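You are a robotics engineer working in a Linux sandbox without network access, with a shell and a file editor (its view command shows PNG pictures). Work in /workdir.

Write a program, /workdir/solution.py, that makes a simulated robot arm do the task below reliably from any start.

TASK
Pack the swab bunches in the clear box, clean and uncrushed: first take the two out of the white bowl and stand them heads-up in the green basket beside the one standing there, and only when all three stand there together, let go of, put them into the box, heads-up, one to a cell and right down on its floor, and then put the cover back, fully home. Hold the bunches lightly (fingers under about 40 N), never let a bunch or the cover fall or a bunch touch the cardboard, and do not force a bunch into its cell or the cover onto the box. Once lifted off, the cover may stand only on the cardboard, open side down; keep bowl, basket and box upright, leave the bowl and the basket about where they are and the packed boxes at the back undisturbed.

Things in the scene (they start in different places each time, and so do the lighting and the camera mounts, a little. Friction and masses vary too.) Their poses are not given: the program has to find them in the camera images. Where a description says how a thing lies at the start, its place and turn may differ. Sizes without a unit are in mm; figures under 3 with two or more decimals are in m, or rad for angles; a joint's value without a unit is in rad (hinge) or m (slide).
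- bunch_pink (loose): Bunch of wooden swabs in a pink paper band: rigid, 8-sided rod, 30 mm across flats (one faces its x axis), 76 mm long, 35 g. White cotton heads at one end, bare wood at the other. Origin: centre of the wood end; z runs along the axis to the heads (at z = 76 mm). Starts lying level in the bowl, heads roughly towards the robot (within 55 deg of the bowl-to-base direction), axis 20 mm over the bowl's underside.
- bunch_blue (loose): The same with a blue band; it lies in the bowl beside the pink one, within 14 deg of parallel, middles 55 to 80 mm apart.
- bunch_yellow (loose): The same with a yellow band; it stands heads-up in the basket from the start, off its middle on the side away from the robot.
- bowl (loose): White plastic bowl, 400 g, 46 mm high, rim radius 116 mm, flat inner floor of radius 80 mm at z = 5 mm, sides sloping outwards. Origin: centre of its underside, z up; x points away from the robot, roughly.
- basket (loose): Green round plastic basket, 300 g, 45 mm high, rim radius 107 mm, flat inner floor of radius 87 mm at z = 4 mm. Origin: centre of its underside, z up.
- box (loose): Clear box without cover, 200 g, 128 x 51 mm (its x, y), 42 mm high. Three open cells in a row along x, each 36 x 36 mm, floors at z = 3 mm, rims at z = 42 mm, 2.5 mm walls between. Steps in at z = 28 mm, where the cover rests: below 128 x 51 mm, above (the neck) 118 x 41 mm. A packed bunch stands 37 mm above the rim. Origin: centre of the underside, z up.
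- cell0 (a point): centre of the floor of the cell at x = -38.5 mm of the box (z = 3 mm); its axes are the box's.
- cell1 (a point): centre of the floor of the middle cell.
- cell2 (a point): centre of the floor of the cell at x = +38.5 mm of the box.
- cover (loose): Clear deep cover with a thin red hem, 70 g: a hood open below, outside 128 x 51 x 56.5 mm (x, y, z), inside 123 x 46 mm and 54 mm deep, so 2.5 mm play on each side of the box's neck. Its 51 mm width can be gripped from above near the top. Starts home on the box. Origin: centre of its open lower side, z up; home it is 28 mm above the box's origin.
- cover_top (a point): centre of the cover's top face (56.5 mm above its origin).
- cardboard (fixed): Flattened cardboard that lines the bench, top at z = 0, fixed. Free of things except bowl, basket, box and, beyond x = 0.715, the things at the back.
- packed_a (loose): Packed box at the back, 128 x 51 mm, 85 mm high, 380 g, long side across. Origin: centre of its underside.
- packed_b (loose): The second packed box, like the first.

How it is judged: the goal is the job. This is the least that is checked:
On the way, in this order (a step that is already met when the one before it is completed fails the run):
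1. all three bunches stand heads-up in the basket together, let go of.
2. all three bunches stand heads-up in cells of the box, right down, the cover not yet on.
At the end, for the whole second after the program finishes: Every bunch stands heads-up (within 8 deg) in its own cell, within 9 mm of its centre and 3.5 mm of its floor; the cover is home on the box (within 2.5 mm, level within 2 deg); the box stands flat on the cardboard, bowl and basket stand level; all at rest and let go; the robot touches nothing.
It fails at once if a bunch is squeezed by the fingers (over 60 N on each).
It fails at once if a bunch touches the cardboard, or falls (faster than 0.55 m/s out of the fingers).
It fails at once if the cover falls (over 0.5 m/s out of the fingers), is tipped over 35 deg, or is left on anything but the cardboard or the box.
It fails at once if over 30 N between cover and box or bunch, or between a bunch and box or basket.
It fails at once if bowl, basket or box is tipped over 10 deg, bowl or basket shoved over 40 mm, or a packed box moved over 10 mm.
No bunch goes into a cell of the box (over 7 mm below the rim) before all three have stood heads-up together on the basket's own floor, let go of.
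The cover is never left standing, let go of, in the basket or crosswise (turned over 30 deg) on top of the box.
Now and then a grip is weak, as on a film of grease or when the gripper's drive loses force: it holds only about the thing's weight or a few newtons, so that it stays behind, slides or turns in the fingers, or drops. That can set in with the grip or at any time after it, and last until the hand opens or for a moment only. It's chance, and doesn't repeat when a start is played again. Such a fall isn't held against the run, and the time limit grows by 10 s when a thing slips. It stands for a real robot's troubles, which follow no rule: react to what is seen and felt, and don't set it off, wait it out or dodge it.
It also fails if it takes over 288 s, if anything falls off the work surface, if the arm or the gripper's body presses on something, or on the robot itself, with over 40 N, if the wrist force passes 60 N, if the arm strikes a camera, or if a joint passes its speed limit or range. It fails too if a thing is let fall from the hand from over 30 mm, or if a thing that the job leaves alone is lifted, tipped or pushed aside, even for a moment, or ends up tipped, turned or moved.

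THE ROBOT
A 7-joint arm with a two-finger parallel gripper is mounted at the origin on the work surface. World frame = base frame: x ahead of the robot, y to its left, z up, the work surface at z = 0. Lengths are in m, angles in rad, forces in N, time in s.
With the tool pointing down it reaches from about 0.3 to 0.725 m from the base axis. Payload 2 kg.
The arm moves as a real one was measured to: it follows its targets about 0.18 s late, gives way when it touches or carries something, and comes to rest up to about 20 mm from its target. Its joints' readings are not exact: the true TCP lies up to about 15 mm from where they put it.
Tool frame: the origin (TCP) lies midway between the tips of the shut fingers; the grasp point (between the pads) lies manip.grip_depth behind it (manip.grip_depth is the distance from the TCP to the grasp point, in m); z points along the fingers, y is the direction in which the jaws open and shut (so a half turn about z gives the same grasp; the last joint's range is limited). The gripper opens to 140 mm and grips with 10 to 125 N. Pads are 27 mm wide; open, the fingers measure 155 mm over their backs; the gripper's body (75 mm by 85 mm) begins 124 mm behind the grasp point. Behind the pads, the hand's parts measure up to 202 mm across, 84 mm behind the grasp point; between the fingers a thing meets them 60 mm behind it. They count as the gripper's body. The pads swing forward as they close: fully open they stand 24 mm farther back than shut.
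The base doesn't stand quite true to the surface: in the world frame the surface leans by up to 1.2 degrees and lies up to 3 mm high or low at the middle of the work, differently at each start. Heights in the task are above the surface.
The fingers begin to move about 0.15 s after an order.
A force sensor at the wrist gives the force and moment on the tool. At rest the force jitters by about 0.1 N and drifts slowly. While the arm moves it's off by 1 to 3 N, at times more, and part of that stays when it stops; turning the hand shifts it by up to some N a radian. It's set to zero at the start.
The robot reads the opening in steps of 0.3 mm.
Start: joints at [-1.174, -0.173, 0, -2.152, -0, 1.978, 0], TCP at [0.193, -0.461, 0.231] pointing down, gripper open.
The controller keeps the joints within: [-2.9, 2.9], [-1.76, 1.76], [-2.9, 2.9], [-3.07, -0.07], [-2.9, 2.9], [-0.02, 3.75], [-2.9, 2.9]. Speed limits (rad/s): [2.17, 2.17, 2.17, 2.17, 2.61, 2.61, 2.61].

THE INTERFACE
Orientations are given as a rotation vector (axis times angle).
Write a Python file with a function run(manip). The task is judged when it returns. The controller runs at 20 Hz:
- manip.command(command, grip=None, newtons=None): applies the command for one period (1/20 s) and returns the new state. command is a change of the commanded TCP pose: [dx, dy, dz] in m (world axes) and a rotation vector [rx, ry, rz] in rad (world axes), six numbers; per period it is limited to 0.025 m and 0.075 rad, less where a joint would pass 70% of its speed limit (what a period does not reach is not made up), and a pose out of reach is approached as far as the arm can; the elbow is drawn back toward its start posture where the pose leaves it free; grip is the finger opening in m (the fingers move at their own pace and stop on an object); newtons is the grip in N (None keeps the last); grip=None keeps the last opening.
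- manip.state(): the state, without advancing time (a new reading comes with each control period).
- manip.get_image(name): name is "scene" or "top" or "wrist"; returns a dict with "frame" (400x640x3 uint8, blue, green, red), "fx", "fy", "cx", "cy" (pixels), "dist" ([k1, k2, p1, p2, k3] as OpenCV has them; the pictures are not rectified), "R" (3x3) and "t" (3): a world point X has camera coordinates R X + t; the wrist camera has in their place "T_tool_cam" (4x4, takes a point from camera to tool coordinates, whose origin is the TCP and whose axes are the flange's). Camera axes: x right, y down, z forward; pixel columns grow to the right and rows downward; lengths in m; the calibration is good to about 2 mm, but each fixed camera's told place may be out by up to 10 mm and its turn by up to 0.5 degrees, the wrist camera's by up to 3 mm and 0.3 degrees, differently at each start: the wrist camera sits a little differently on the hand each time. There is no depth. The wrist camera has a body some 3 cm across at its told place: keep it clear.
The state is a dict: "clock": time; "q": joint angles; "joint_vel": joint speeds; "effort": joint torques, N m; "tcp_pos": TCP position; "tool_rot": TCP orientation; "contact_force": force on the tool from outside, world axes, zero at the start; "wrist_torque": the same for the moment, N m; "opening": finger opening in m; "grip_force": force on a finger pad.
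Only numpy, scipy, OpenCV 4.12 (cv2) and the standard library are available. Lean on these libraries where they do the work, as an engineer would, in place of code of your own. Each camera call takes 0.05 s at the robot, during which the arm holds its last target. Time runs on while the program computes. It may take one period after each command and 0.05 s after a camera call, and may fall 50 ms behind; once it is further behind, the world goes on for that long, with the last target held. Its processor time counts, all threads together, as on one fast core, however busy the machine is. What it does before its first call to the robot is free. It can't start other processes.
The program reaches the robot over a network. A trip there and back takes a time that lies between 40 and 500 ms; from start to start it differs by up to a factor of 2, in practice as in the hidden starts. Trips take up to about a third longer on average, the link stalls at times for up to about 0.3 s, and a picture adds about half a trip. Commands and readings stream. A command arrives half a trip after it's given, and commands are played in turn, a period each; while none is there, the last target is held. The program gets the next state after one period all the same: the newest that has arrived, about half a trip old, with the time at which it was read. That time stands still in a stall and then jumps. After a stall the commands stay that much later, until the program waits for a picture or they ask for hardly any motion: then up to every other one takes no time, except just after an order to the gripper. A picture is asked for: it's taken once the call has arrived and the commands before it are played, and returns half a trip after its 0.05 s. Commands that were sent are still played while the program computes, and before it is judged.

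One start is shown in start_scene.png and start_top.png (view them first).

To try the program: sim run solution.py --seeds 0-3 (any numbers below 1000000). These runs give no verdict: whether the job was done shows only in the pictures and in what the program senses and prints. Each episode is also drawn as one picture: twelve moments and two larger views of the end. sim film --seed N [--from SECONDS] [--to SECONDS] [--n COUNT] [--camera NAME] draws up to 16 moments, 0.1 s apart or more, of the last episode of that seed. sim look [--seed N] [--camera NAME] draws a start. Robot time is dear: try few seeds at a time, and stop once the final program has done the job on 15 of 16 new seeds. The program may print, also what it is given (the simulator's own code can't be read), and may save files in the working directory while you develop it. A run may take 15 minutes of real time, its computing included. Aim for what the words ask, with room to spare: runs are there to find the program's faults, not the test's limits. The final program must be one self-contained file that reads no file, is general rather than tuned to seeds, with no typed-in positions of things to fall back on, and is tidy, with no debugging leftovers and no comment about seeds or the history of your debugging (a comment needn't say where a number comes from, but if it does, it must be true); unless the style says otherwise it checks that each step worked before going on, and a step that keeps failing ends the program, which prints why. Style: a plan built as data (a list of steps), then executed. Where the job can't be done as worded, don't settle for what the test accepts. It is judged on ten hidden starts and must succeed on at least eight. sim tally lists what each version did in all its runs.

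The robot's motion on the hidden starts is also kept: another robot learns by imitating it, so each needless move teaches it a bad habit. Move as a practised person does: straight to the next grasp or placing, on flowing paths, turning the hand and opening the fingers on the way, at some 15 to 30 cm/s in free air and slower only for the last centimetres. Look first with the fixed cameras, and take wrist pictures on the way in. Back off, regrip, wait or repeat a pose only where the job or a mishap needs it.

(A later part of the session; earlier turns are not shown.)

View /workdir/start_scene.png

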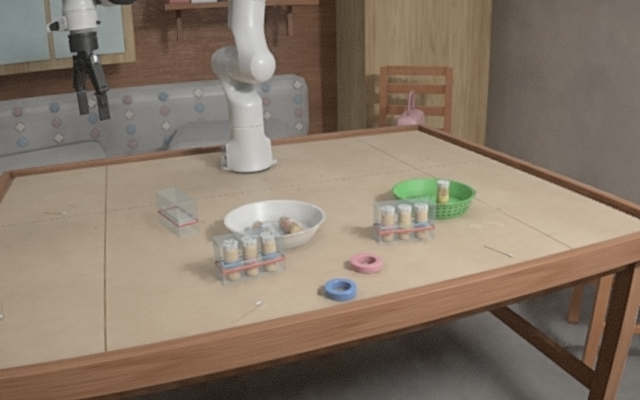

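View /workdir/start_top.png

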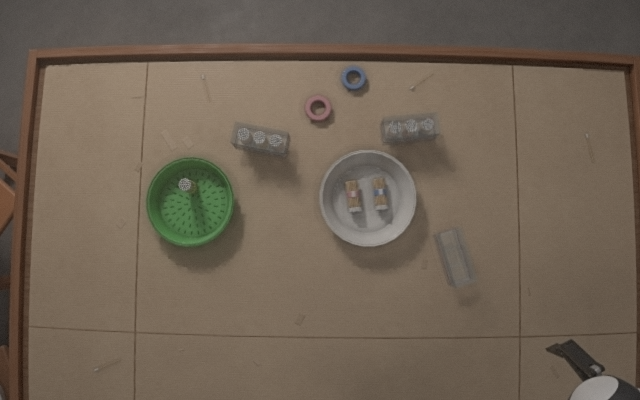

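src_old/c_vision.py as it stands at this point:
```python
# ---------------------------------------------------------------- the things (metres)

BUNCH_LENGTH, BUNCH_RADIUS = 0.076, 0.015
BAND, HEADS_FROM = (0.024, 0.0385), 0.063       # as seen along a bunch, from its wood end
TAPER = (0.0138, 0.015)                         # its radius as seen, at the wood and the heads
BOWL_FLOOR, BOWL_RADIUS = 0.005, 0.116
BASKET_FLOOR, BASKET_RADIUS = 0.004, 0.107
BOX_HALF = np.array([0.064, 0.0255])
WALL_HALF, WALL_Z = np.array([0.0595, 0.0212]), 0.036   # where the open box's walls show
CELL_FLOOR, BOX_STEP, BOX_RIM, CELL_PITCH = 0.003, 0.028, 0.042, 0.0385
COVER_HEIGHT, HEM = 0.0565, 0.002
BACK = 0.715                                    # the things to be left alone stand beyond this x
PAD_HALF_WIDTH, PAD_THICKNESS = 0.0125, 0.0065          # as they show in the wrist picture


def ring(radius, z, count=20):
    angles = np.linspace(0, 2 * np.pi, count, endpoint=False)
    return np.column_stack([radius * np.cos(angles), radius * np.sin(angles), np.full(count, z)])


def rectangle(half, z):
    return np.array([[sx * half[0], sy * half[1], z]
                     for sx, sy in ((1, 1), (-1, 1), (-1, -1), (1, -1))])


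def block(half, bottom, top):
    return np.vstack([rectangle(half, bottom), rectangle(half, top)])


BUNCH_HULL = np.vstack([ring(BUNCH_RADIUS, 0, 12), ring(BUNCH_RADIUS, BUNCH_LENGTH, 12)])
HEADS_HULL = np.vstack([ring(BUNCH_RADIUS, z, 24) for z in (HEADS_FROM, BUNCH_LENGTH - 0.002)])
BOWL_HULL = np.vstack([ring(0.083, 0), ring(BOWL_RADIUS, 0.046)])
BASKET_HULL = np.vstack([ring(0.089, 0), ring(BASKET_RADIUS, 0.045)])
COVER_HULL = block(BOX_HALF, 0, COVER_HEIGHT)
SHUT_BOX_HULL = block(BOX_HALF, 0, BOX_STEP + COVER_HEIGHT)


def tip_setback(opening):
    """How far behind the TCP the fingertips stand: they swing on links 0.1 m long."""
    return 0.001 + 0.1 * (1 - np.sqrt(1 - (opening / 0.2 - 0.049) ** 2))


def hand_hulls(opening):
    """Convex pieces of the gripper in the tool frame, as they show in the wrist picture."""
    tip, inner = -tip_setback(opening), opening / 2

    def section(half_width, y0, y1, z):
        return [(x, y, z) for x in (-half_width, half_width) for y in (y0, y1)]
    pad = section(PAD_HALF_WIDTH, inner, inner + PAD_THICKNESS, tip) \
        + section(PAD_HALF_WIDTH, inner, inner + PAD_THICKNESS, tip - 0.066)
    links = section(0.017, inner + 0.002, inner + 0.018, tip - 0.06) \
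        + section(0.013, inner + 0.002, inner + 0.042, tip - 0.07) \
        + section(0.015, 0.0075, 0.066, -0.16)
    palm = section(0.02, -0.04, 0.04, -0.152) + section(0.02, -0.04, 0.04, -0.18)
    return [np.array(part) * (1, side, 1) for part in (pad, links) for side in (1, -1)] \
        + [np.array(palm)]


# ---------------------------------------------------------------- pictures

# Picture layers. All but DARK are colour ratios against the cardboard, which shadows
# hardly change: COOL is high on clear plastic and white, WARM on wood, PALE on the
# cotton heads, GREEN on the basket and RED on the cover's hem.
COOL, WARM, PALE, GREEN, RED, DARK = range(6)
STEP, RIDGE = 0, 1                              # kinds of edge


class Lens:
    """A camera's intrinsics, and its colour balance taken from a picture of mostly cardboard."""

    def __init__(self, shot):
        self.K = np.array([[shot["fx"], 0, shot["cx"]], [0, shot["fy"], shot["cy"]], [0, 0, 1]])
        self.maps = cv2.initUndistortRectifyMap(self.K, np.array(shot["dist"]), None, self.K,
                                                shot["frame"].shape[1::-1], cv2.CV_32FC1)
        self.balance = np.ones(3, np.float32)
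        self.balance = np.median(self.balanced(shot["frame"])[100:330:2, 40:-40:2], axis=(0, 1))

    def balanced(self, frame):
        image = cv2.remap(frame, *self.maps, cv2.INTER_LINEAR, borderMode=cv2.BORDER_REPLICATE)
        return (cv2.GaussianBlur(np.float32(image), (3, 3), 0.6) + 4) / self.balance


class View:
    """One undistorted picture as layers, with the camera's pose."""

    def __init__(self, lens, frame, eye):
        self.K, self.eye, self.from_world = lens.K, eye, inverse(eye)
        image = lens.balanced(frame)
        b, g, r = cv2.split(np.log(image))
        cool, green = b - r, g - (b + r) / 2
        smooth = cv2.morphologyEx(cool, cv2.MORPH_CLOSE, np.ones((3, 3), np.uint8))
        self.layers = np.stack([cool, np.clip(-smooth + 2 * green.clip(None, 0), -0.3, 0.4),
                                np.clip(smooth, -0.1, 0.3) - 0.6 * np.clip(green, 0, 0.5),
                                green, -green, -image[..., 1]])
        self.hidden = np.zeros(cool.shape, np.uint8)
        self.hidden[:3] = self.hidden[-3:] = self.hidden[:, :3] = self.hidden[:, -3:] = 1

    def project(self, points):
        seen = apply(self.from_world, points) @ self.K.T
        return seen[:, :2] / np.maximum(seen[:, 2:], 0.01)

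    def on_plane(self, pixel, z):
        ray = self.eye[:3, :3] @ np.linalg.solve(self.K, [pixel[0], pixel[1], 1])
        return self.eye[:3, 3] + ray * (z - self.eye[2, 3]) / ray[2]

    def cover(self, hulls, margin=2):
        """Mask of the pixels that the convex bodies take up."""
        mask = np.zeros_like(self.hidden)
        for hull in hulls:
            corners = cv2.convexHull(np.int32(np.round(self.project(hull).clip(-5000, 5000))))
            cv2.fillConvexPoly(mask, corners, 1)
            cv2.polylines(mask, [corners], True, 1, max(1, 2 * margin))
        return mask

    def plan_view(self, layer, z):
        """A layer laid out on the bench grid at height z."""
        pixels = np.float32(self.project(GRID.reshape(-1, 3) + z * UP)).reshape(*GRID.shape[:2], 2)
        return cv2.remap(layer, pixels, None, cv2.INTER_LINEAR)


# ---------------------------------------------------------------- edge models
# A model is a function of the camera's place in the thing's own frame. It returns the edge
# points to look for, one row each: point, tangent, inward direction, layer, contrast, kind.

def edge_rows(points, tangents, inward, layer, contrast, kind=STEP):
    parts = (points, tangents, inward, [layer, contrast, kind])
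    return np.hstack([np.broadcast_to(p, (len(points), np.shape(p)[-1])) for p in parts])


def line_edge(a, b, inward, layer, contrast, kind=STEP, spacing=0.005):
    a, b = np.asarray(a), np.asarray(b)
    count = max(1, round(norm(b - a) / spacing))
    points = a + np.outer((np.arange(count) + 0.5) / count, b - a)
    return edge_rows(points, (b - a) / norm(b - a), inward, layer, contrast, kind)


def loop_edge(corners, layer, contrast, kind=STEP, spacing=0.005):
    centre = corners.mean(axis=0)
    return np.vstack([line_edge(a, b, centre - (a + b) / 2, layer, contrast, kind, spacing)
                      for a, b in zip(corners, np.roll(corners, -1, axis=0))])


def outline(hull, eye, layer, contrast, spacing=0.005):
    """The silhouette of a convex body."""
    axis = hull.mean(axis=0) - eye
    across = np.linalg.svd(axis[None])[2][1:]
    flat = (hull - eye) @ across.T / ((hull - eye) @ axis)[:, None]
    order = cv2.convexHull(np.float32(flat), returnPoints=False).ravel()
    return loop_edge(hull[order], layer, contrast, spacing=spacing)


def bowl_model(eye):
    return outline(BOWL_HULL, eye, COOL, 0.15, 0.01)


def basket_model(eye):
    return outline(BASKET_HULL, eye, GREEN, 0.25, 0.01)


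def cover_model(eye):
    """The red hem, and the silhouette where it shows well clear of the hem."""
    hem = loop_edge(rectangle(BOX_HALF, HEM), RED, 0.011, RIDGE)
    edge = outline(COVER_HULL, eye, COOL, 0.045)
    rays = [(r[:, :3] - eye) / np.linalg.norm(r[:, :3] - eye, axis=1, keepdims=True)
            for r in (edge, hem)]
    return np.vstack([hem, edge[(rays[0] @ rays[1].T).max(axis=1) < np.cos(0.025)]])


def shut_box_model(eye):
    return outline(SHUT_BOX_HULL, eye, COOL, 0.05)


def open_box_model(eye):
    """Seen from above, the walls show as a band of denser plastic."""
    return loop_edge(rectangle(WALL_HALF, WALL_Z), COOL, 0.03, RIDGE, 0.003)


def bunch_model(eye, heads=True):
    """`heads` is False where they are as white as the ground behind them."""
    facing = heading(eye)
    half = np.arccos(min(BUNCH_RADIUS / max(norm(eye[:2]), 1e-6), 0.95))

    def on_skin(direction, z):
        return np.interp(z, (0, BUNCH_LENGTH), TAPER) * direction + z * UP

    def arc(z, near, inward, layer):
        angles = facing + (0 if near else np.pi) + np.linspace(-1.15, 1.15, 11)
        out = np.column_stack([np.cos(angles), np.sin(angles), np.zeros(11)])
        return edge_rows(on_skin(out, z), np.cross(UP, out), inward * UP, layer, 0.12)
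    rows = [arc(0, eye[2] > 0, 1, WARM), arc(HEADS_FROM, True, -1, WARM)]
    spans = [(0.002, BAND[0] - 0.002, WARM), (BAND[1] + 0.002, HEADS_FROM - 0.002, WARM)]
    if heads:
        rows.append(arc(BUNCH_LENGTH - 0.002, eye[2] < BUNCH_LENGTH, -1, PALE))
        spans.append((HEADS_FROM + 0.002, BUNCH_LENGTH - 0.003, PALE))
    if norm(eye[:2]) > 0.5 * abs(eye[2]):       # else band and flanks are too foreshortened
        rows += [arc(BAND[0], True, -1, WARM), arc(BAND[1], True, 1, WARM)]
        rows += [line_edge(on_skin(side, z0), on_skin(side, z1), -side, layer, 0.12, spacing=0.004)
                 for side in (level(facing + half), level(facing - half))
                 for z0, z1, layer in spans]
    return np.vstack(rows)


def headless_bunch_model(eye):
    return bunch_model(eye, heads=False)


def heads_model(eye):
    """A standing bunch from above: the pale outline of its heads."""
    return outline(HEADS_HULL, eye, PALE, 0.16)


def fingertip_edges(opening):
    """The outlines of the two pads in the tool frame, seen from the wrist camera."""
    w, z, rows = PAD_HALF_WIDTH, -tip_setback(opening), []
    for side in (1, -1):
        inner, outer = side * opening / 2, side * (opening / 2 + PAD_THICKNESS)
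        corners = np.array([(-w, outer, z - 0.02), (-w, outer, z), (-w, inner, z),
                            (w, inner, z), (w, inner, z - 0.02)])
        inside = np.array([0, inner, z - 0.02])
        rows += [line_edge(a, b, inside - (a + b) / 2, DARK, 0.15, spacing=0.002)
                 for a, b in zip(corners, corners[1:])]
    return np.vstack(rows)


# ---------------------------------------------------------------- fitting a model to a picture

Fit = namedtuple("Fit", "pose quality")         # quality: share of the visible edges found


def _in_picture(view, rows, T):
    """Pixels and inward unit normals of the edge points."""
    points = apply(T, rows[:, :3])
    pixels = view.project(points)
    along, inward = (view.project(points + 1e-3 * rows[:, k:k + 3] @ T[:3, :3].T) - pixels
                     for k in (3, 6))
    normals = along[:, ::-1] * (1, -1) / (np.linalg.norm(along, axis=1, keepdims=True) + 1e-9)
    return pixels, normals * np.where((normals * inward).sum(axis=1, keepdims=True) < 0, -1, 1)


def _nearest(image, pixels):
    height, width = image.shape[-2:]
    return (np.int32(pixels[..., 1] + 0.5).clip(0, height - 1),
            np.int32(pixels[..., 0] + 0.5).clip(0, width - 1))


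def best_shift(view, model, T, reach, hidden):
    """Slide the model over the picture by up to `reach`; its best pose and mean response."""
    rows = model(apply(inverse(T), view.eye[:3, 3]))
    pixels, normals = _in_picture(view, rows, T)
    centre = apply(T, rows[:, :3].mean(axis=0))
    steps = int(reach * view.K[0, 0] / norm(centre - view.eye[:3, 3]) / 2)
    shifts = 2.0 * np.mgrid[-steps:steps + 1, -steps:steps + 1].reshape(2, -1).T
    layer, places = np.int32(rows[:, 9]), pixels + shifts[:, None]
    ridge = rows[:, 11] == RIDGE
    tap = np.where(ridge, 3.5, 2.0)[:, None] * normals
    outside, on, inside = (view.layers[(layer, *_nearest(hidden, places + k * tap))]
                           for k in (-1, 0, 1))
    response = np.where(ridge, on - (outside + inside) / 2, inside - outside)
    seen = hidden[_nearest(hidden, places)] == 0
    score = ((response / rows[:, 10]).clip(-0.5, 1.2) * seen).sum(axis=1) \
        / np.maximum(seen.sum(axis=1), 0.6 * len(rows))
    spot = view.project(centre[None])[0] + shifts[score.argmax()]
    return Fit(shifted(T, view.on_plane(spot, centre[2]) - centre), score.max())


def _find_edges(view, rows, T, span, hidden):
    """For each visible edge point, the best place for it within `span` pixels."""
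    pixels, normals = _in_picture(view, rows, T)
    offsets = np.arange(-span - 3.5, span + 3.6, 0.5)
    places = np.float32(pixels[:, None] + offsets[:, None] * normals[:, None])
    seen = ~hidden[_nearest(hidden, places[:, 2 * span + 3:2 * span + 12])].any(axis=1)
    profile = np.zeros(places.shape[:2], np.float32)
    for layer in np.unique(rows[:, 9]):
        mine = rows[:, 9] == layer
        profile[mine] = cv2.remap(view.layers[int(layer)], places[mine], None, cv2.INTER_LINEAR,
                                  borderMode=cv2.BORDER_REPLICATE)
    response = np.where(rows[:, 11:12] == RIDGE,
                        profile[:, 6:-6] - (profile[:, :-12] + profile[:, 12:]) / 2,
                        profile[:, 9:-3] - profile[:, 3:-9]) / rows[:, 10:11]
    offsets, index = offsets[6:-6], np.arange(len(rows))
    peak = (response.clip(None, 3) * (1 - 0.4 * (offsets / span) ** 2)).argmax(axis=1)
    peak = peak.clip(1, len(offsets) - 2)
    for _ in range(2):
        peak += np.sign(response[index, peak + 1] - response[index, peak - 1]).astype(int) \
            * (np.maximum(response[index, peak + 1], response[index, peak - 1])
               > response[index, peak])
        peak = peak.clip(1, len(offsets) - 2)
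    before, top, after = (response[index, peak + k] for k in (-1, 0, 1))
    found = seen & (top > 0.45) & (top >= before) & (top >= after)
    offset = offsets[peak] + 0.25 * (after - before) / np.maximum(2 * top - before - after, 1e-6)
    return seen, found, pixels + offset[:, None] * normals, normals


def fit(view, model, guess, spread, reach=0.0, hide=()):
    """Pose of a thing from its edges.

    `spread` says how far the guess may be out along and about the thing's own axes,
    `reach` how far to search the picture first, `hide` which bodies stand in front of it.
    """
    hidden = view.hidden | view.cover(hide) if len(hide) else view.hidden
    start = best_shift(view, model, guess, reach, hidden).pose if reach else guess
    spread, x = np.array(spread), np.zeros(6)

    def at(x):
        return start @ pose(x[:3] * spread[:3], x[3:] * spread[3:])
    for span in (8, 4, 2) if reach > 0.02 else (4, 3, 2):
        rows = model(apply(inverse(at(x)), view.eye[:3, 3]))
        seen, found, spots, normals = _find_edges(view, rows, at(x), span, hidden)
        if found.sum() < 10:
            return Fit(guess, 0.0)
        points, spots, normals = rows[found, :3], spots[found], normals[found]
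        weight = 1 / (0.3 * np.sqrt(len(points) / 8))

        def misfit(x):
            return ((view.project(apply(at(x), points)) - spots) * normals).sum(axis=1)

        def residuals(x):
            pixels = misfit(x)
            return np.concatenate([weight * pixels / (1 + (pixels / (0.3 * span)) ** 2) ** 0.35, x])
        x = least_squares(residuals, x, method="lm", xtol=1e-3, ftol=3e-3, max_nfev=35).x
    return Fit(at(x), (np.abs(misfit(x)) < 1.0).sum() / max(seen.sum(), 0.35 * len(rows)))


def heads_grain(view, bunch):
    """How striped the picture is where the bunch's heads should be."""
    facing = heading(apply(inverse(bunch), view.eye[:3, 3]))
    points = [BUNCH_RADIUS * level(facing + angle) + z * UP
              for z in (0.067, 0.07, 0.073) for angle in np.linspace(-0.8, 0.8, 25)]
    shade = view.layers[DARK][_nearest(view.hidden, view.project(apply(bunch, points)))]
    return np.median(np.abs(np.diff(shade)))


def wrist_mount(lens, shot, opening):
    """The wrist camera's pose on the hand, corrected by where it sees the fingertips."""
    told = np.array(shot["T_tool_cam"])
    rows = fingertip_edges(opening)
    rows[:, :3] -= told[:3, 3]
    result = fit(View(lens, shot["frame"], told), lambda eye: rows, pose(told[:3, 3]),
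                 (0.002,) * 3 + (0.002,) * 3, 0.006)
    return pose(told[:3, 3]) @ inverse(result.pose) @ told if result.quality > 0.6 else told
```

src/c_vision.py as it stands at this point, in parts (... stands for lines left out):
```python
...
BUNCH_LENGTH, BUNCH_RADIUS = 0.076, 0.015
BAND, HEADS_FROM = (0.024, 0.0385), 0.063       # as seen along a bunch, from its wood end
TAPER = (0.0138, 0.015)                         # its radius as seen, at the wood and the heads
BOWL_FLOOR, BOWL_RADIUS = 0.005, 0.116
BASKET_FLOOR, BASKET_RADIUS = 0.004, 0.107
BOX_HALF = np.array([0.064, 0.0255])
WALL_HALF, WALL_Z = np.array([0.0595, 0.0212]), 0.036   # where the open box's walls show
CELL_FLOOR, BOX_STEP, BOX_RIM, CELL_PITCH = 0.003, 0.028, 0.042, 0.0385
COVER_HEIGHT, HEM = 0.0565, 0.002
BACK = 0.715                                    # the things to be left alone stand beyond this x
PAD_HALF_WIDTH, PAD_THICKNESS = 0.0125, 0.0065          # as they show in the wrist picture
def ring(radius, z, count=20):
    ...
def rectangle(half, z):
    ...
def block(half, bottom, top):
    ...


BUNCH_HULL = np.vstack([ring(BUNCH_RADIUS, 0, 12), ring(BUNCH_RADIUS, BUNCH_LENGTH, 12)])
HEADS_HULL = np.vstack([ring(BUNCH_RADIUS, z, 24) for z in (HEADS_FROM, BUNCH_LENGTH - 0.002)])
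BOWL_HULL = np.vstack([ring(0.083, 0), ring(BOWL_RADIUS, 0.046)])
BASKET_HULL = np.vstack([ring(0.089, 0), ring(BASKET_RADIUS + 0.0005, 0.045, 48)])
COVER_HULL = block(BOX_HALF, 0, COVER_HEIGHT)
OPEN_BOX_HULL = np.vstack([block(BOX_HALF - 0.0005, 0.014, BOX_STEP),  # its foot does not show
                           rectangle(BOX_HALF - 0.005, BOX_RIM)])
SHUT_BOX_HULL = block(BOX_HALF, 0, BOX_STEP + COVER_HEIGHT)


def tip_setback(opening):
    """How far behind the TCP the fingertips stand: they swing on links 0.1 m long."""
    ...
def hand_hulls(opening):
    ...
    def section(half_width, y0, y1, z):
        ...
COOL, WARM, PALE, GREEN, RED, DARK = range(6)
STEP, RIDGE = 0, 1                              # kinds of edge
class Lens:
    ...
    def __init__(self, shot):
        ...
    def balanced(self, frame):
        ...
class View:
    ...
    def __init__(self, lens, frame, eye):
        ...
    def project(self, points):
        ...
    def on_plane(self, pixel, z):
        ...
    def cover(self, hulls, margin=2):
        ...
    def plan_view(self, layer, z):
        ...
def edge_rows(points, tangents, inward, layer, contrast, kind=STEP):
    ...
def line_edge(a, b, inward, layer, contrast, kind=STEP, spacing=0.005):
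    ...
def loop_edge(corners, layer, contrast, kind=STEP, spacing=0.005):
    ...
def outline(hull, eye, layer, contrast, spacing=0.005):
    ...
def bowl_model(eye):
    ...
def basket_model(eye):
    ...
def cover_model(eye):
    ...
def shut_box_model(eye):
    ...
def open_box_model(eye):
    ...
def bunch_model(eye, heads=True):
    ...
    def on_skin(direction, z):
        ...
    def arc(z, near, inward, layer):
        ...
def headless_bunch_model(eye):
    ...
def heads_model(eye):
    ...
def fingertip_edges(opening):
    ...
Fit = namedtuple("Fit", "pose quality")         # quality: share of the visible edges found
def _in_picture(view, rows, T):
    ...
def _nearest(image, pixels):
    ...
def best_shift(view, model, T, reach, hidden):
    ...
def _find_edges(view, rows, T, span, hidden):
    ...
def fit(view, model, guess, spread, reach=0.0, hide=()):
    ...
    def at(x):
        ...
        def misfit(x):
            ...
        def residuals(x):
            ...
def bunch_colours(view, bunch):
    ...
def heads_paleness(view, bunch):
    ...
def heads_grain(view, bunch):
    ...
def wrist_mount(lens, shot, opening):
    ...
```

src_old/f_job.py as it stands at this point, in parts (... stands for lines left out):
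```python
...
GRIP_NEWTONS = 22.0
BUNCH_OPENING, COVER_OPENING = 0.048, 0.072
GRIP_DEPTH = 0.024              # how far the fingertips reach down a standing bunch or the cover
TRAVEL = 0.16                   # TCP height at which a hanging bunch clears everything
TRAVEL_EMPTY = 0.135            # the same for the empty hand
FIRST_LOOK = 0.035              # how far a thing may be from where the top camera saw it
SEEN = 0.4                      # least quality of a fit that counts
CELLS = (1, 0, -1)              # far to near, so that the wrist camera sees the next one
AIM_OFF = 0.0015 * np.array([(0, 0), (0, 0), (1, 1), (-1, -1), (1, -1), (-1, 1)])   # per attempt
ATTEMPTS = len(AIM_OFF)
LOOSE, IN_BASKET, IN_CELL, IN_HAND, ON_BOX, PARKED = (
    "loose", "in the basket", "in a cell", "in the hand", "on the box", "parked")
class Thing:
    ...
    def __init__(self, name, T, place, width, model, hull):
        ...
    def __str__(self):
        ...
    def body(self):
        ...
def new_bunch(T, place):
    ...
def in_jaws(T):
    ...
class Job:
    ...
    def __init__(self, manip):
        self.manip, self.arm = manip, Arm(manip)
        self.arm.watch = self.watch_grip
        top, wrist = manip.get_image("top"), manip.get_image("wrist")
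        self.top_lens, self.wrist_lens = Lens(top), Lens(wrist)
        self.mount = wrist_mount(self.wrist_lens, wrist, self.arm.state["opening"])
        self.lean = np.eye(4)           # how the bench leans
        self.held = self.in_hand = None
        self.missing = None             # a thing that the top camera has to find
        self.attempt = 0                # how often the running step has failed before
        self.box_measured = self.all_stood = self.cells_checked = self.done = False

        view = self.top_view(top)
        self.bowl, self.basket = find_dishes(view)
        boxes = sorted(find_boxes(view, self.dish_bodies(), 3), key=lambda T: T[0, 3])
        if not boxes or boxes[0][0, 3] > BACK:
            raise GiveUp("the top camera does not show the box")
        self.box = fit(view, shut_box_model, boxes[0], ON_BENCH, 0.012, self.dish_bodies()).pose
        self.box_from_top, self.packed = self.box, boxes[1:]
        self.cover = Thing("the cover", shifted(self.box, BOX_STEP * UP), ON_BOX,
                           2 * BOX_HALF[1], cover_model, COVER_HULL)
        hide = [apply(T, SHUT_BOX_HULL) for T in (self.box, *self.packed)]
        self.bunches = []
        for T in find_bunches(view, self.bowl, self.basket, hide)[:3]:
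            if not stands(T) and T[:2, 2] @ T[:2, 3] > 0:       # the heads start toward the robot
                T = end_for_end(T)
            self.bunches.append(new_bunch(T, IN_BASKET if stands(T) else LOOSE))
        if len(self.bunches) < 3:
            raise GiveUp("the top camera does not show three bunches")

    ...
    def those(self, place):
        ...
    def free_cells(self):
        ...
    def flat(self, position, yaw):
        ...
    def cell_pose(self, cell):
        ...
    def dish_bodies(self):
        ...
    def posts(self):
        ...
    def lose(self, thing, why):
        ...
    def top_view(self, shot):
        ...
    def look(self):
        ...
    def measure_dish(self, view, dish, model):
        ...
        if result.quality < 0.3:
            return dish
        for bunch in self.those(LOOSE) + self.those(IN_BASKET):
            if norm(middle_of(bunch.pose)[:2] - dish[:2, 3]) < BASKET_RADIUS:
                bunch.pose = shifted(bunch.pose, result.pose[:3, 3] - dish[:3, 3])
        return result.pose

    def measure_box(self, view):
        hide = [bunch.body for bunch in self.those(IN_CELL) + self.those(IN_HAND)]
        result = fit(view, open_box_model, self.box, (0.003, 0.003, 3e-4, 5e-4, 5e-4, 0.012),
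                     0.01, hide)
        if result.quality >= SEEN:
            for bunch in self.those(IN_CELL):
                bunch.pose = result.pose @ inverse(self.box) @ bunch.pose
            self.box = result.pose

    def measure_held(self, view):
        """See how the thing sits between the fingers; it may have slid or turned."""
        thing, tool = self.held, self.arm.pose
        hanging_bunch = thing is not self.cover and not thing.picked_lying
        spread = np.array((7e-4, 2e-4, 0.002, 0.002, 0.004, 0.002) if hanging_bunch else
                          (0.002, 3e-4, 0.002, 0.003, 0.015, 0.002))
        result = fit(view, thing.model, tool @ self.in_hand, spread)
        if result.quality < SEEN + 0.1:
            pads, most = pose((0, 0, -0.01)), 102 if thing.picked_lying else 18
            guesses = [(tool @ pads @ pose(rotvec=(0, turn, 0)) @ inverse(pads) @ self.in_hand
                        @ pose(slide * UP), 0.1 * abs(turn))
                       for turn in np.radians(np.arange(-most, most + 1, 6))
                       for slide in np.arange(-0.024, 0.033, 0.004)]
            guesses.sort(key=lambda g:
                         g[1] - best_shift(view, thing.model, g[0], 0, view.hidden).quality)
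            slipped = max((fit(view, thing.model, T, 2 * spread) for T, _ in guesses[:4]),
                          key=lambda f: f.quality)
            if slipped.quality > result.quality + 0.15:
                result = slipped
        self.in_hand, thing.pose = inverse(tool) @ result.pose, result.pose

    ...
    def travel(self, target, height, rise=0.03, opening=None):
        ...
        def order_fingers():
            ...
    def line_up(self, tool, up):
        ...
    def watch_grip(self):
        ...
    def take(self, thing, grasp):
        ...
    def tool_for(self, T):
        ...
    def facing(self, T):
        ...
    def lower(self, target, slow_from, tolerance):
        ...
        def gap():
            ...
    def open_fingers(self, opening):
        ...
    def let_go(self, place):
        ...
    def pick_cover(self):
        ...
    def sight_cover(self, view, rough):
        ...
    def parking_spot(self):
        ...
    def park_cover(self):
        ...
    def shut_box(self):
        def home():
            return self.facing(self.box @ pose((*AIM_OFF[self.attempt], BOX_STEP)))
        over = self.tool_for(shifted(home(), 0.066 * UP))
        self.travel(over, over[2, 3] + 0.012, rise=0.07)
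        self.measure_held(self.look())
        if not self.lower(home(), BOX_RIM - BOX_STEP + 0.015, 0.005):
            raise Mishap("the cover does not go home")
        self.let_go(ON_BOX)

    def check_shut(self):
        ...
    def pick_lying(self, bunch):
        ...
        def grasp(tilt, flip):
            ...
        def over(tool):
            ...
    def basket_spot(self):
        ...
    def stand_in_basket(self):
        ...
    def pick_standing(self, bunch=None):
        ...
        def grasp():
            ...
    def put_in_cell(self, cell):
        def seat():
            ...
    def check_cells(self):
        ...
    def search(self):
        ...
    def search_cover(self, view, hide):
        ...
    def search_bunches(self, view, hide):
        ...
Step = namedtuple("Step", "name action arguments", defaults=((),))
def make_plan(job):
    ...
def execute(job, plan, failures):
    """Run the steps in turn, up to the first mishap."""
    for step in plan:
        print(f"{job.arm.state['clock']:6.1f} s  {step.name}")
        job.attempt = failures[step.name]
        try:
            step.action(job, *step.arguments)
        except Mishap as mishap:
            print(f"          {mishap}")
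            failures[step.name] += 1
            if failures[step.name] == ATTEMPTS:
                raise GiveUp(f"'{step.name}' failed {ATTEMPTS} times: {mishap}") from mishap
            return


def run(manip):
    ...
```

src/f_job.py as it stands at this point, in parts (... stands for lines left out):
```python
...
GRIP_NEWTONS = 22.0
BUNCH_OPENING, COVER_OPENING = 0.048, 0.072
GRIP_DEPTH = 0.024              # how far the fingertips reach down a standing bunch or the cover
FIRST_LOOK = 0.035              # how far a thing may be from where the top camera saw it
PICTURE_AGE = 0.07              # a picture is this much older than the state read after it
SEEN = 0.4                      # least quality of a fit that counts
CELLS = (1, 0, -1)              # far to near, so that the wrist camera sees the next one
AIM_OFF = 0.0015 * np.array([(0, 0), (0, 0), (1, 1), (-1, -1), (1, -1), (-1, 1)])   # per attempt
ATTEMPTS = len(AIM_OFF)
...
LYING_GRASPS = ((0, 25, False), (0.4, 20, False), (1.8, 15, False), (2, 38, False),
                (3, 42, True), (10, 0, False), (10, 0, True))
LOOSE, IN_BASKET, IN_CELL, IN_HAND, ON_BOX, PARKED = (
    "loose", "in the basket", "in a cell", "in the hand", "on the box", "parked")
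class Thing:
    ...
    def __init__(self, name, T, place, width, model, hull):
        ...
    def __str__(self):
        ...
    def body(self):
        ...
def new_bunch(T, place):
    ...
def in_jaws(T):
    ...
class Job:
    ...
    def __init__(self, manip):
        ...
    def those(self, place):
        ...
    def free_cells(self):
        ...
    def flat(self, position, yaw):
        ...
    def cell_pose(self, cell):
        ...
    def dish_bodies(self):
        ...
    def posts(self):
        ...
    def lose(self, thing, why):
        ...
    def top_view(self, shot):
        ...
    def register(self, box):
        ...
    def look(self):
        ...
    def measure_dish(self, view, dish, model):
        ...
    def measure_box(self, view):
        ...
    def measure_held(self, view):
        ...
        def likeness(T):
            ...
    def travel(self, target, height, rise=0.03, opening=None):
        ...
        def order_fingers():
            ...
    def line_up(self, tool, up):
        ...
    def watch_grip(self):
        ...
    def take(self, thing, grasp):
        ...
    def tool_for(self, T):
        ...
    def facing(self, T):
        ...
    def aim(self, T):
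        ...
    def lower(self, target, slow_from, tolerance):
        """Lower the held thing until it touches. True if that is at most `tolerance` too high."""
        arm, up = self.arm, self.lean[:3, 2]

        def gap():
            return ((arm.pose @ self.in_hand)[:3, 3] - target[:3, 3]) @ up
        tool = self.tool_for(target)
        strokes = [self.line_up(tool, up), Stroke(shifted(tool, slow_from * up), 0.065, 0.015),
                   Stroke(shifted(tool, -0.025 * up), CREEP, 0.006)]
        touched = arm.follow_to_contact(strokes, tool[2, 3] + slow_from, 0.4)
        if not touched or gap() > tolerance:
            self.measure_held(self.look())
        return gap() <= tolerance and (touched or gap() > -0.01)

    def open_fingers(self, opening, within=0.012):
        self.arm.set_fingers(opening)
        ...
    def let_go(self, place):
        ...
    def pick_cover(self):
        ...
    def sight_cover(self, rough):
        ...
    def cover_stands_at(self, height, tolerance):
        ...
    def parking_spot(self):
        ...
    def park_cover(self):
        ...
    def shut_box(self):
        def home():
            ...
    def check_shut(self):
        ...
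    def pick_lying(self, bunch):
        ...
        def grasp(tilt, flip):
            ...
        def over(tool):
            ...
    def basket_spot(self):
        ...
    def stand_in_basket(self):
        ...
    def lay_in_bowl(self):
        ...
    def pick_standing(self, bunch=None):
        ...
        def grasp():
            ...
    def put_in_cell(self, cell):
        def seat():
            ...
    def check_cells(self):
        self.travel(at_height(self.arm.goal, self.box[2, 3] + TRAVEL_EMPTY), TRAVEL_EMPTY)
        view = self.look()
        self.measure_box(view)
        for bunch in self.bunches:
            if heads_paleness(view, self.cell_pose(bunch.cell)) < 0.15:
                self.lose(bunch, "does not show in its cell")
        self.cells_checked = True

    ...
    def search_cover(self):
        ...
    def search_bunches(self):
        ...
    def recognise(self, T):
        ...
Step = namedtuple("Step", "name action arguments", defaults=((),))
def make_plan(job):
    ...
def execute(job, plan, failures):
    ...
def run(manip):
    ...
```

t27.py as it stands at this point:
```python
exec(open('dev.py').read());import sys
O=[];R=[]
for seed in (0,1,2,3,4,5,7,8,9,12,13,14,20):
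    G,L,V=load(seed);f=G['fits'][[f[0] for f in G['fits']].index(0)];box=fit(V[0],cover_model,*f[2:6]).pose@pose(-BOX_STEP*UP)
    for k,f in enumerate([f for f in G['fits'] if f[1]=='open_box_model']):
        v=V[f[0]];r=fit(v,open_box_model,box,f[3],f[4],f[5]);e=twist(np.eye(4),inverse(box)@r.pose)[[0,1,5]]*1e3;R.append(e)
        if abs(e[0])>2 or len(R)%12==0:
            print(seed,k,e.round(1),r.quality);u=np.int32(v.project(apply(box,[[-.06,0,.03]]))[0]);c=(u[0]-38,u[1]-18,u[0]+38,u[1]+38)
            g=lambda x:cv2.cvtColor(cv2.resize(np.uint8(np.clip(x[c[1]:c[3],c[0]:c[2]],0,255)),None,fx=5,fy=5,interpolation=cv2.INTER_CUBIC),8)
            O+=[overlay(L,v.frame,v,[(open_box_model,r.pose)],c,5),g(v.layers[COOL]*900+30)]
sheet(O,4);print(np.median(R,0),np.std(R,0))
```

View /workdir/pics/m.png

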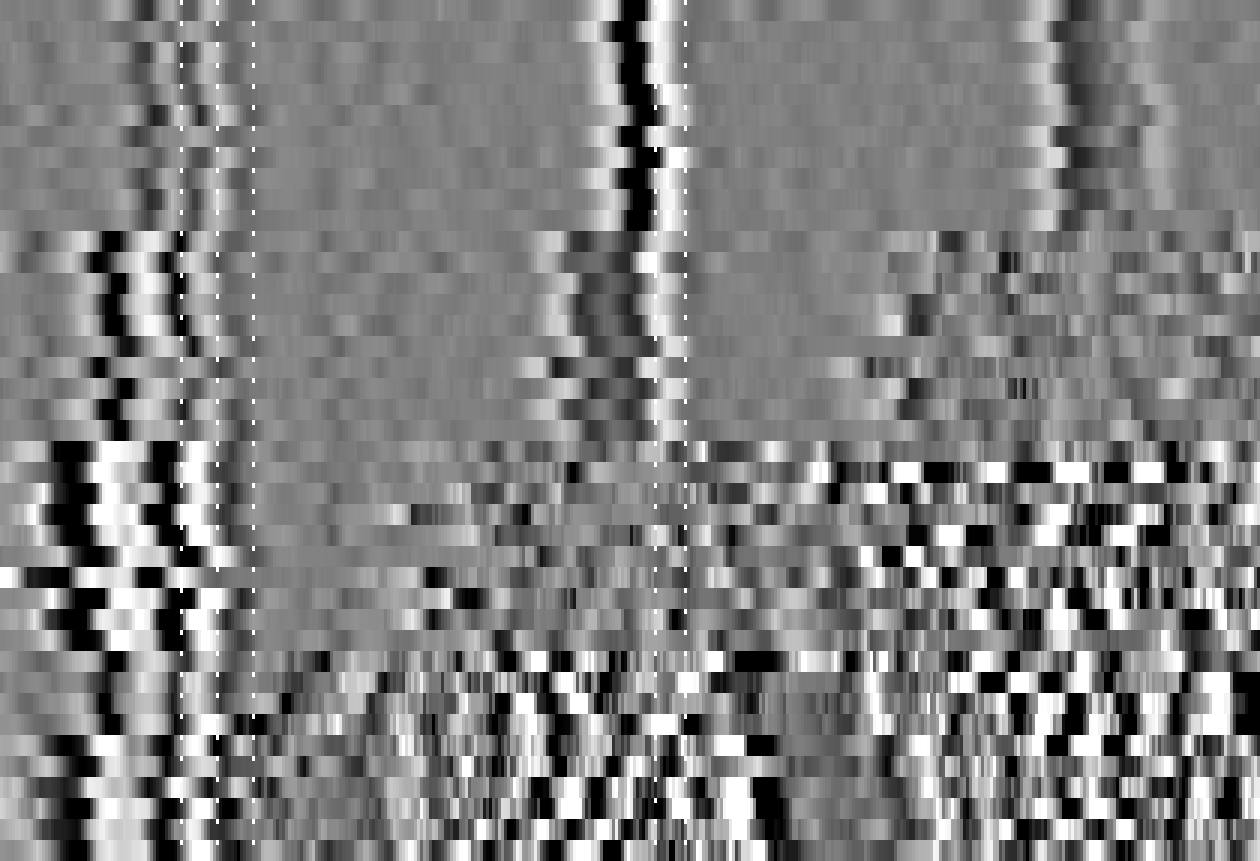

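```bash
cd /workdir && python3 - <<'P'
def sub(f,a,b):
    t=open(f).read();assert t.count(a)==1,(f,a,t.count(a));open(f,'w').write(t.replace(a,b))
def cut(f,a,b,new):
    t=open(f).read();i=t.index(a);j=t.index(b,i);open(f,'w').write(t[:i]+new+t[j:])
A,B,C,D,E,F=['src/'+x for x in('a_head.py','b_arm.py','c_vision.py','d_survey.py','e_reach.py','f_job.py')]
cut(C,'def open_box_model','def bunch_model','''def open_box_model(eye):
    """From above: the long walls as bands of denser plastic, the near end as two dark lines."""
    walls = loop_edge(rectangle(WALL_HALF, WALL_Z), COOL, 0.03, RIDGE, 0.003)
    return np.vstack([walls[abs(walls[:, 3]) > 0.7]]
                     + [line_edge((x, -0.018, z), (x, 0.018, z), (1, 0, 0), DARK, 0.03, RIDGE, 0.003)
                        for x, z in END_LINES])


''')
cut(C,'OPEN_BOX_HULL =','SHUT_BOX_HULL =','')
sub(C,'CELL_FLOOR, BOX_STEP','END_LINES = ((-0.064, 0.009), (-0.0593, 0.032))         # the same for its near end (x, z)\nCELL_FLOOR, BOX_STEP')
cut(F,'    def measure_box','    def measure_held','''    def measure_box(self, view):
        """The open box is faint, so the picture counts in full only if it has been shoved."""
        hide = [bunch.body for bunch in self.those(IN_CELL) + self.those(IN_HAND)]
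        result = max((fit(view, open_box_model, self.box @ upright((0, 0, 0), turn),
                          (0.003, 0.003, 3e-4, 5e-4, 5e-4, 0.015), 0.015 if self.upset else 0, hide)
                      for turn in ((0, -0.06, 0.06, -0.12, 0.12) if self.upset else (0,))),
                     key=lambda f: f.quality)
        if result.quality > 0.5:
            step = twist(self.box, result.pose)
            shoved = self.attempt or (self.upset and norm(step * LEVER) > 0.002)
            self.box, self.upset = moved(self.box, step if shoved else 0.35 * step), False
            for bunch in self.those(IN_CELL):
                bunch.pose = self.cell_pose(bunch.cell)

''')
sub(F,"        self.all_stood = self.cells","        self.upset = False              # there has been a mishap since the box was last seen\n        self.all_stood = self.cells")
sub(F,"            failures[step.name] += 1\n","            failures[step.name] += 1\n            job.upset = True\n")
sub(F,'''        touched = arm.follow_to_contact(strokes, tool[2, 3] + slow_from, 0.4)
        if not touched or gap() > tolerance:
            self.measure_held(self.look())
        return gap() <= tolerance and (touched or gap() > -0.01)
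''','''        touched = arm.follow_to_contact(strokes, tool[2, 3] + slow_from, 0.4)
        if not touched or gap() > tolerance:
            self.measure_held(self.look())
        if touched and 0.006 < gap() <= tolerance:      # it may only have brushed something
            touched = arm.follow_to_contact(strokes[-1:], np.inf, 0.4)
        return gap() <= tolerance and (touched or gap() > -0.01)
''')
sub(F,'''            raise Mishap("the cover does not go home")
''','''            self.cells_checked = self.attempt % 2 == 0  # else set it down and see the box again
            raise Mishap("the cover does not go home")
''')
sub(F,"self.travel(at_height(self.arm.goal, self.box[2, 3] + TRAVEL_EMPTY), TRAVEL_EMPTY)","self.travel(self.box @ pose((-CELL_PITCH, 0, TRAVEL_EMPTY), (np.pi, 0, 0)), TRAVEL_EMPTY)")
P
cat > t27.py <<'E'
exec(open('dev.py').read());import sys
for seed in (0,1,2,3,4,5,7,8,9,12,13,14,20,10,6):
    G,L,V=load(seed);f=G['fits'][[f[0] for f in G['fits']].index(0)];box=fit(V[0],cover_model,*f[2:6]).pose@pose(-BOX_STEP*UP)
    for up in (0,1):
      o=[]
      for k,f in enumerate([f for f in G['fits'] if f[1]=='open_box_model']):
        v=V[f[0]];b=box@upright((.004*up,-.004*up,0),.05*up)
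        r=max((fit(v,open_box_model,b@upright((0,0,0),t),(0.003, 0.003, 3e-4, 5e-4, 5e-4, 0.015),.015*up,f[5]) for t in ((0, -0.06, 0.06, -0.12, 0.12) if up else (0,))),key=lambda f:f.quality)
        o.append('%5.1f %5.1f %4.0f q%.2f'%(*twist(np.eye(4),inverse(box)@r.pose)[[0,1,5]]*1e3,r.quality))
      print('%2d'%seed,up,' | '.join(o))
E
timeout 200 python3 t27.py
```

```text
 0 0  -1.2  -0.7   -7 q0.84 |  -0.3   0.5    2 q0.92 |  -0.2   0.7    3 q0.98 |   0.1   0.8   -4 q0.85
 0 1  -1.4  -0.7   -9 q0.85 |  -0.3   0.4   -2 q0.93 |  -0.2   0.6   -3 q0.98 |  -6.2   0.9   -8 q0.80
 1 0  -2.4  -1.8   -7 q0.82 |  -1.2  -0.6    3 q0.93 |  -0.4  -0.8   -0 q0.89 |  -0.7  -0.4  -11 q0.67
 1 1   7.2  -1.8    5 q0.82 |  -7.2  -0.8   -3 q0.81 |  -0.4  -0.9   -6 q0.89 |  -0.8  -0.4  -15 q0.66
 2 0  -1.3  -1.4    1 q0.95 |  -0.1  -0.6    5 q0.93 |   0.2   0.0   -1 q0.91 |  -0.7   0.4   -0 q0.77
 2 1  -1.3  -1.4   -2 q0.95 |  -0.1  -0.8    1 q0.93 |   0.2  -0.1   -5 q0.89 |  -6.7   0.5   -5 q0.65
 3 0  -1.0   2.3    3 q0.89 |   0.2   2.6   -3 q0.87 |   0.4   2.8   -6 q0.78 |   0.2   1.5   -8 q0.70
 3 1  -1.0   2.3    1 q0.87 |   0.2   2.6   -5 q0.84 |   0.3   4.6   32 q0.87 |   0.1   3.9    3 q0.76
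 4 0  -1.9  -0.4   -6 q0.89 |  -0.6  -0.0   -8 q0.89 |  -0.8   1.1   -8 q0.91 |  -0.5   0.6  -11 q0.64
 4 1  -1.9  -0.4   -7 q0.93 |  -0.6  -0.1  -12 q0.92 |  -0.8   0.8  -14 q0.93 |  -6.3   0.9   16 q0.60
 5 0  -0.9  -0.1   -5 q0.90 |  -0.3   0.5    1 q0.92 |   0.0   0.7    0 q0.94 |  -0.3   1.1   -7 q0.74
 5 1  -1.1  -0.1   -7 q0.85 |  -0.3   0.3   -4 q0.90 |  -0.0   1.7   32 q0.94 |  -0.4   1.1   -8 q0.74
 7 0   0.0  -1.9   -5 q0.79 |   0.9  -1.0    2 q0.93 |   1.7  -0.2    1 q0.78 |   0.3   0.6  -12 q0.69
 7 1   0.0  -2.0   -7 q0.79 |  12.6  -1.0   -1 q0.86 |   1.7   1.0   34 q0.82 |   0.3   0.6  -14 q0.67
 8 0  -0.9  -2.4   -4 q0.96 |   0.5  -1.6  -10 q0.97 |  -1.5  -2.4   -3 q0.91 |   1.0  -0.7   -8 q0.91 |   0.7  -0.7   -7 q0.94
 8 1  -1.1  -2.4   -7 q0.94 |   6.4  -1.8  -13 q0.94 |  10.6  -2.5  -10 q0.88 |   1.0  -0.7  -10 q0.94 |   0.6  -0.7   -9 q0.94
 9 0  -1.8  -0.9   -7 q0.87 |  -1.0  -0.9    4 q0.86 |  -1.7  -0.6    2 q0.93 |  -1.3   0.5   -5 q0.80
 9 1  -1.9  -0.9   -9 q0.85 |  -7.2  -0.9    3 q0.92 |  -1.7  -0.8   -1 q0.93 |   7.2   0.5  -12 q0.73
12 0  -0.1   1.4    1 q0.86 |   0.8   0.7   -6 q0.86 |   1.0   0.8   -9 q0.85 |  -0.0   1.6    1 q0.67
12 1  -0.0   1.4   -2 q0.88 |   0.8   0.7  -10 q0.85 |   0.9   0.7   -9 q0.81 |  -0.1   1.5   -6 q0.65
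13 0  -1.0  -0.2   -1 q0.85 |  -0.1   0.9    5 q0.91 |   0.1   0.5    0 q0.82 |  -0.7   0.8   -4 q0.71
13 1  -1.2  -0.2   -2 q0.85 |  -0.1   0.9    1 q0.90 |   0.0   1.3   31 q0.88 |  -0.8   1.0  -11 q0.68
14 0 
14 1 
20 0  -0.5   0.2   -6 q0.89 |   0.5   0.4   -1 q0.79 |   0.7   0.7    1 q0.87 |   0.0   1.5   -1 q0.72
20 1  -0.5   0.3   -9 q0.91 |  -5.6   0.5   -8 q0.76 |   0.6  -1.1  -41 q0.87 |   0.0   1.5   -7 q0.72
10 0  -0.6   0.6  -10 q0.87
10 1  -0.6   0.6  -14 q0.89
 6 0   1.6  -3.8  -64 q0.79 |   2.2  -3.1  -43 q0.78 |   1.0  -3.3  -45 q0.78 |   2.4  -1.5  -22 q0.78 |   2.4  -2.7  -51 q0.64
 6 1   1.6  -4.0  -80 q0.91 |   8.3  -4.2  -74 q0.94 |   1.0  -4.1  -75 q0.88 |   2.4  -3.9  -79 q0.83 |   2.4  -3.3  -82 q0.85
```

```bash
cd /workdir && python3 - <<'P'
def sub(f,a,b):
    t=open(f).read();assert t.count(a)==1,(f,a,t.count(a));open(f,'w').write(t.replace(a,b))
def cut(f,a,b,new):
    t=open(f).read();i=t.index(a);j=t.index(b,i);open(f,'w').write(t[:i]+new+t[j:])
A,B,C,D,E,F=['src/'+x for x in('a_head.py','b_arm.py','c_vision.py','d_survey.py','e_reach.py','f_job.py')]
cut(C,'def open_box_model','def bunch_model','''def open_box_model(eye):
    """From above: the long walls as bands of denser plastic, and the lines of the near end."""
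    walls = loop_edge(rectangle(WALL_HALF, WALL_Z), COOL, 0.03, RIDGE, 0.003)
    end = [line_edge((x, -0.018, z), (x, 0.018, z), (1, 0, 0), *look, spacing=0.003)
           for x, z, *look in ((-0.0635, 0.02, COOL, 0.04, STEP), (-0.0643, 0.012, DARK, 0.03, RIDGE),
                               (-0.0596, 0.034, DARK, 0.03, RIDGE))]
    return np.vstack([walls[abs(walls[:, 3]) > 0.7], *end])


''')
sub(C,'END_LINES = ((-0.064, 0.009), (-0.0593, 0.032))         # the same for its near end (x, z)\n','')
cut(F,'    def measure_box','    def measure_held','''    def measure_box(self, view):
        """The open box is faint, so the picture counts in full only if it has been shoved."""
        hide = [bunch.body for bunch in self.those(IN_CELL) + self.those(IN_HAND)]
        spread = (0.003, 0.003, 3e-4, 5e-4, 5e-4, 0.015)
        result, share = fit(view, open_box_model, self.box, spread, 0, hide), 0.35
        if self.upset:
            shoved = max((fit(view, open_box_model, self.box @ upright((0, 0, 0), turn), spread,
                              0.015, hide) for turn in (0, -0.06, 0.06, -0.12, 0.12)),
                         key=lambda f: f.quality)
            result = shoved if shoved.quality > result.quality + 0.08 else result
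            if self.attempt or norm(twist(self.box, result.pose) * LEVER) > 0.003:
                share = 1.0
        if result.quality > 0.5:
            self.box, self.upset = moved(self.box, share * twist(self.box, result.pose)), False
            for bunch in self.those(IN_CELL):
                bunch.pose = self.cell_pose(bunch.cell)

''')
P
cat > t27.py <<'E'
exec(open('dev.py').read());import sys
for seed in (0,1,2,3,4,5,7,8,9,12,13,20,6):
    G,L,V=load(seed);f=G['fits'][[f[0] for f in G['fits']].index(0)];box=fit(V[0],cover_model,*f[2:6]).pose@pose(-BOX_STEP*UP)
    for up in (0,1,-1.5):
      o=[]
      for k,f in enumerate([f for f in G['fits'] if f[1]=='open_box_model']):
        j=Job.__new__(Job);j.box=box@upright((.004*up,-.004*up,0),.05*up);j.upset=j.attempt=1;j.bunches=[Thing('',np.eye(4),IN_HAND,0,0,h) for h in f[5]];j.measure_box(V[f[0]])
        o.append('%5.1f %5.1f %4.0f'%(*twist(np.eye(4),inverse(box)@j.box)[[0,1,5]]*1e3,))
      print('%2d %4.1f'%(seed,up),' | '.join(o))
E
timeout 200 python3 t27.py
```

```text
 0  0.0  -0.4  -0.7   -6 |  -0.1   0.5    1 |  -0.5   0.8    2 |   0.4   0.7   -4
 0  1.0  -0.5  -0.6   -9 |  -0.1   0.4   -3 |  -0.5   0.6   -4 |   0.4   0.7   -6
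 0 -1.5  -0.5  -0.6  -10 |  -0.0   0.3   -5 |  -0.4   0.5   -7 |   0.4   0.9   11
 1  0.0  -1.7  -1.8   -6 |  -1.0  -0.6    3 |  -0.8  -0.8   -2 |  -0.6  -0.4  -10
 1  1.0  -1.7  -1.8    7 |  -1.0  -0.9   -3 |  -0.8  -0.8   -6 |  -0.6  -0.5  -27
 1 -1.5  -1.7  -1.8    5 |  -0.9  -0.1   22 |  -0.8  -0.9  -12 |  -0.6  -0.4  -16
 2  0.0  -0.5  -1.4    1 |   0.2  -0.7    4 |  -0.1   0.2    3 |  -0.5   0.4   -1
 2  1.0  -0.5  -1.4   -2 |   0.1  -0.2   21 |  -0.1  -0.1   -5 |  -0.5   0.5   -2
 2 -1.5  -0.6  -1.4   -3 |   0.2  -0.9   -3 |  -0.1  -0.3   -9 |  -0.5   0.4   -4
 3  0.0  -0.2   2.3    2 |   0.5   2.5   -5 |   0.1   3.3   -1 |  -0.1   3.9   -7
 3  1.0  -0.2   2.3    0 |   0.5   2.5   -7 |  -0.1   4.7   34 |  -0.1   3.9    7
 3 -1.5  -0.3   2.3   -0 |   0.5   2.4  -10 |   0.1   2.9  -11 |  -0.0   4.0  -10
 4  0.0  -1.1  -0.4   -6 |  -0.4  -0.0   -7 |  -1.0   1.0   -7 |  -0.2   0.6  -10
 4  1.0  -1.2  -0.4   -8 |  -0.3  -0.1  -11 |  -1.0   0.8  -14 |  -0.3   0.6  -13
 4 -1.5  -1.2  -0.4   -8 |  -0.3  -0.1  -13 |  -1.0   0.7  -16 |  -0.2   0.6  -14
 5  0.0  -0.5  -0.1   -5 |  -0.1   0.5    2 |  -0.3   0.7    4 |  -0.7   1.1   -7
 5  1.0  -0.5  -0.1   -7 |  -0.1   0.3   -3 |  -0.3   0.1   -7 |  -0.6  -0.1   29
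 5 -1.5  -0.6  -0.1   -8 |  -0.1   0.3   -6 |  -0.2  -0.3  -12 |  -0.6   1.2    3
 7  0.0   0.8  -1.9   -5 |   1.2  -1.0    2 |   1.4  -0.2    1 |  -0.0   0.7  -13
 7  1.0   0.8  -1.9    7 |   1.2  -0.7   17 |   1.4  -0.3   -7 |  -0.3  -1.6   35
 7 -1.5   0.8  -1.9   -9 |   1.2  -0.7   16 |   1.3   0.7   27 |   0.0   0.1    4
 8  0.0  -0.5  -2.4   -4 |   0.6  -1.6   -9 |  -1.3  -2.4   -3 |   0.8  -0.7   -8 |   0.4  -0.7   -9
 8  1.0  -0.5  -2.4   -7 |   0.6  -1.7  -12 |  -1.3  -2.4   -7 |   1.0  -2.9   34 |   0.6  -0.8    9
 8 -1.5  -0.5  -2.4   -8 |   0.6  -1.7  -14 |  -1.3  -2.2   13 |   0.8  -0.7  -11 |   0.5  -0.7  -10
 9  0.0  -1.5  -0.9   -9 |  -0.8  -0.8    6 |  -2.0  -0.6    1 |  -1.6   0.5   -4
 9  1.0  -1.5  -0.9  -10 |  -0.8  -0.5   20 |  -2.0  -0.8   -4 |  -1.7   0.6   -7
 9 -1.5  -1.5  -0.9  -11 |  -0.8  -0.9    1 |  -2.0  -0.9   -7 |  -1.6   0.6   -7
12  0.0   0.4   1.4    0 |   1.1   0.7   -4 |   0.6   1.1   -4 |  -0.3   1.5   -1
12  1.0   0.4   1.4   -2 |   1.2   0.9   22 |   0.6   0.9   -9 |  -0.4   1.6   -4
12 -1.5   0.4   1.4   -4 |   1.1   0.6  -12 |   0.6  -2.3  -68 |  -0.3   1.6   -4
13  0.0  -0.4  -0.2   -1 |   0.1   0.9    5 |  -0.3   0.5    2 |  -1.1   0.7   -5
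13  1.0  -0.4  -0.1   -3 |   0.1   0.9    1 |  -0.6   1.3   43 |  -1.1   1.0  -10
13 -1.5  -0.4  -0.1   -4 |   0.1   0.8   -1 |  -0.4   1.5   33 |  -1.1   1.2  -15
20  0.0   0.1   0.3   -6 |   0.9   0.4   -1 |   0.4   0.6   -1 |  -0.3   1.4   -2
20  1.0   0.1   0.3   -8 |   0.8   0.4   29 |   0.4   1.2   31 |  -0.3   1.4   -7
20 -1.5   0.1   0.3  -10 |  -5.1  -0.3  -44 |   0.4   0.2  -11 |  -0.2   1.2  -11
 6  0.0   2.2  -3.9  -93 |   2.6  -3.7  -71 |   1.1  -4.7  -98 |   1.9  -4.8 -104 |   2.0  -3.6  -96
 6  1.0   2.2  -4.0  -81 |   2.6  -3.8  -75 |   1.2  -4.1  -74 |   2.1  -3.7  -76 |   2.2  -3.3  -80
 6 -1.5   2.2  -4.0  -82 |   2.6  -3.7  -77 |   1.2  -4.2  -77 |   1.8  -5.2 -114 |   2.1  -3.4  -83
```

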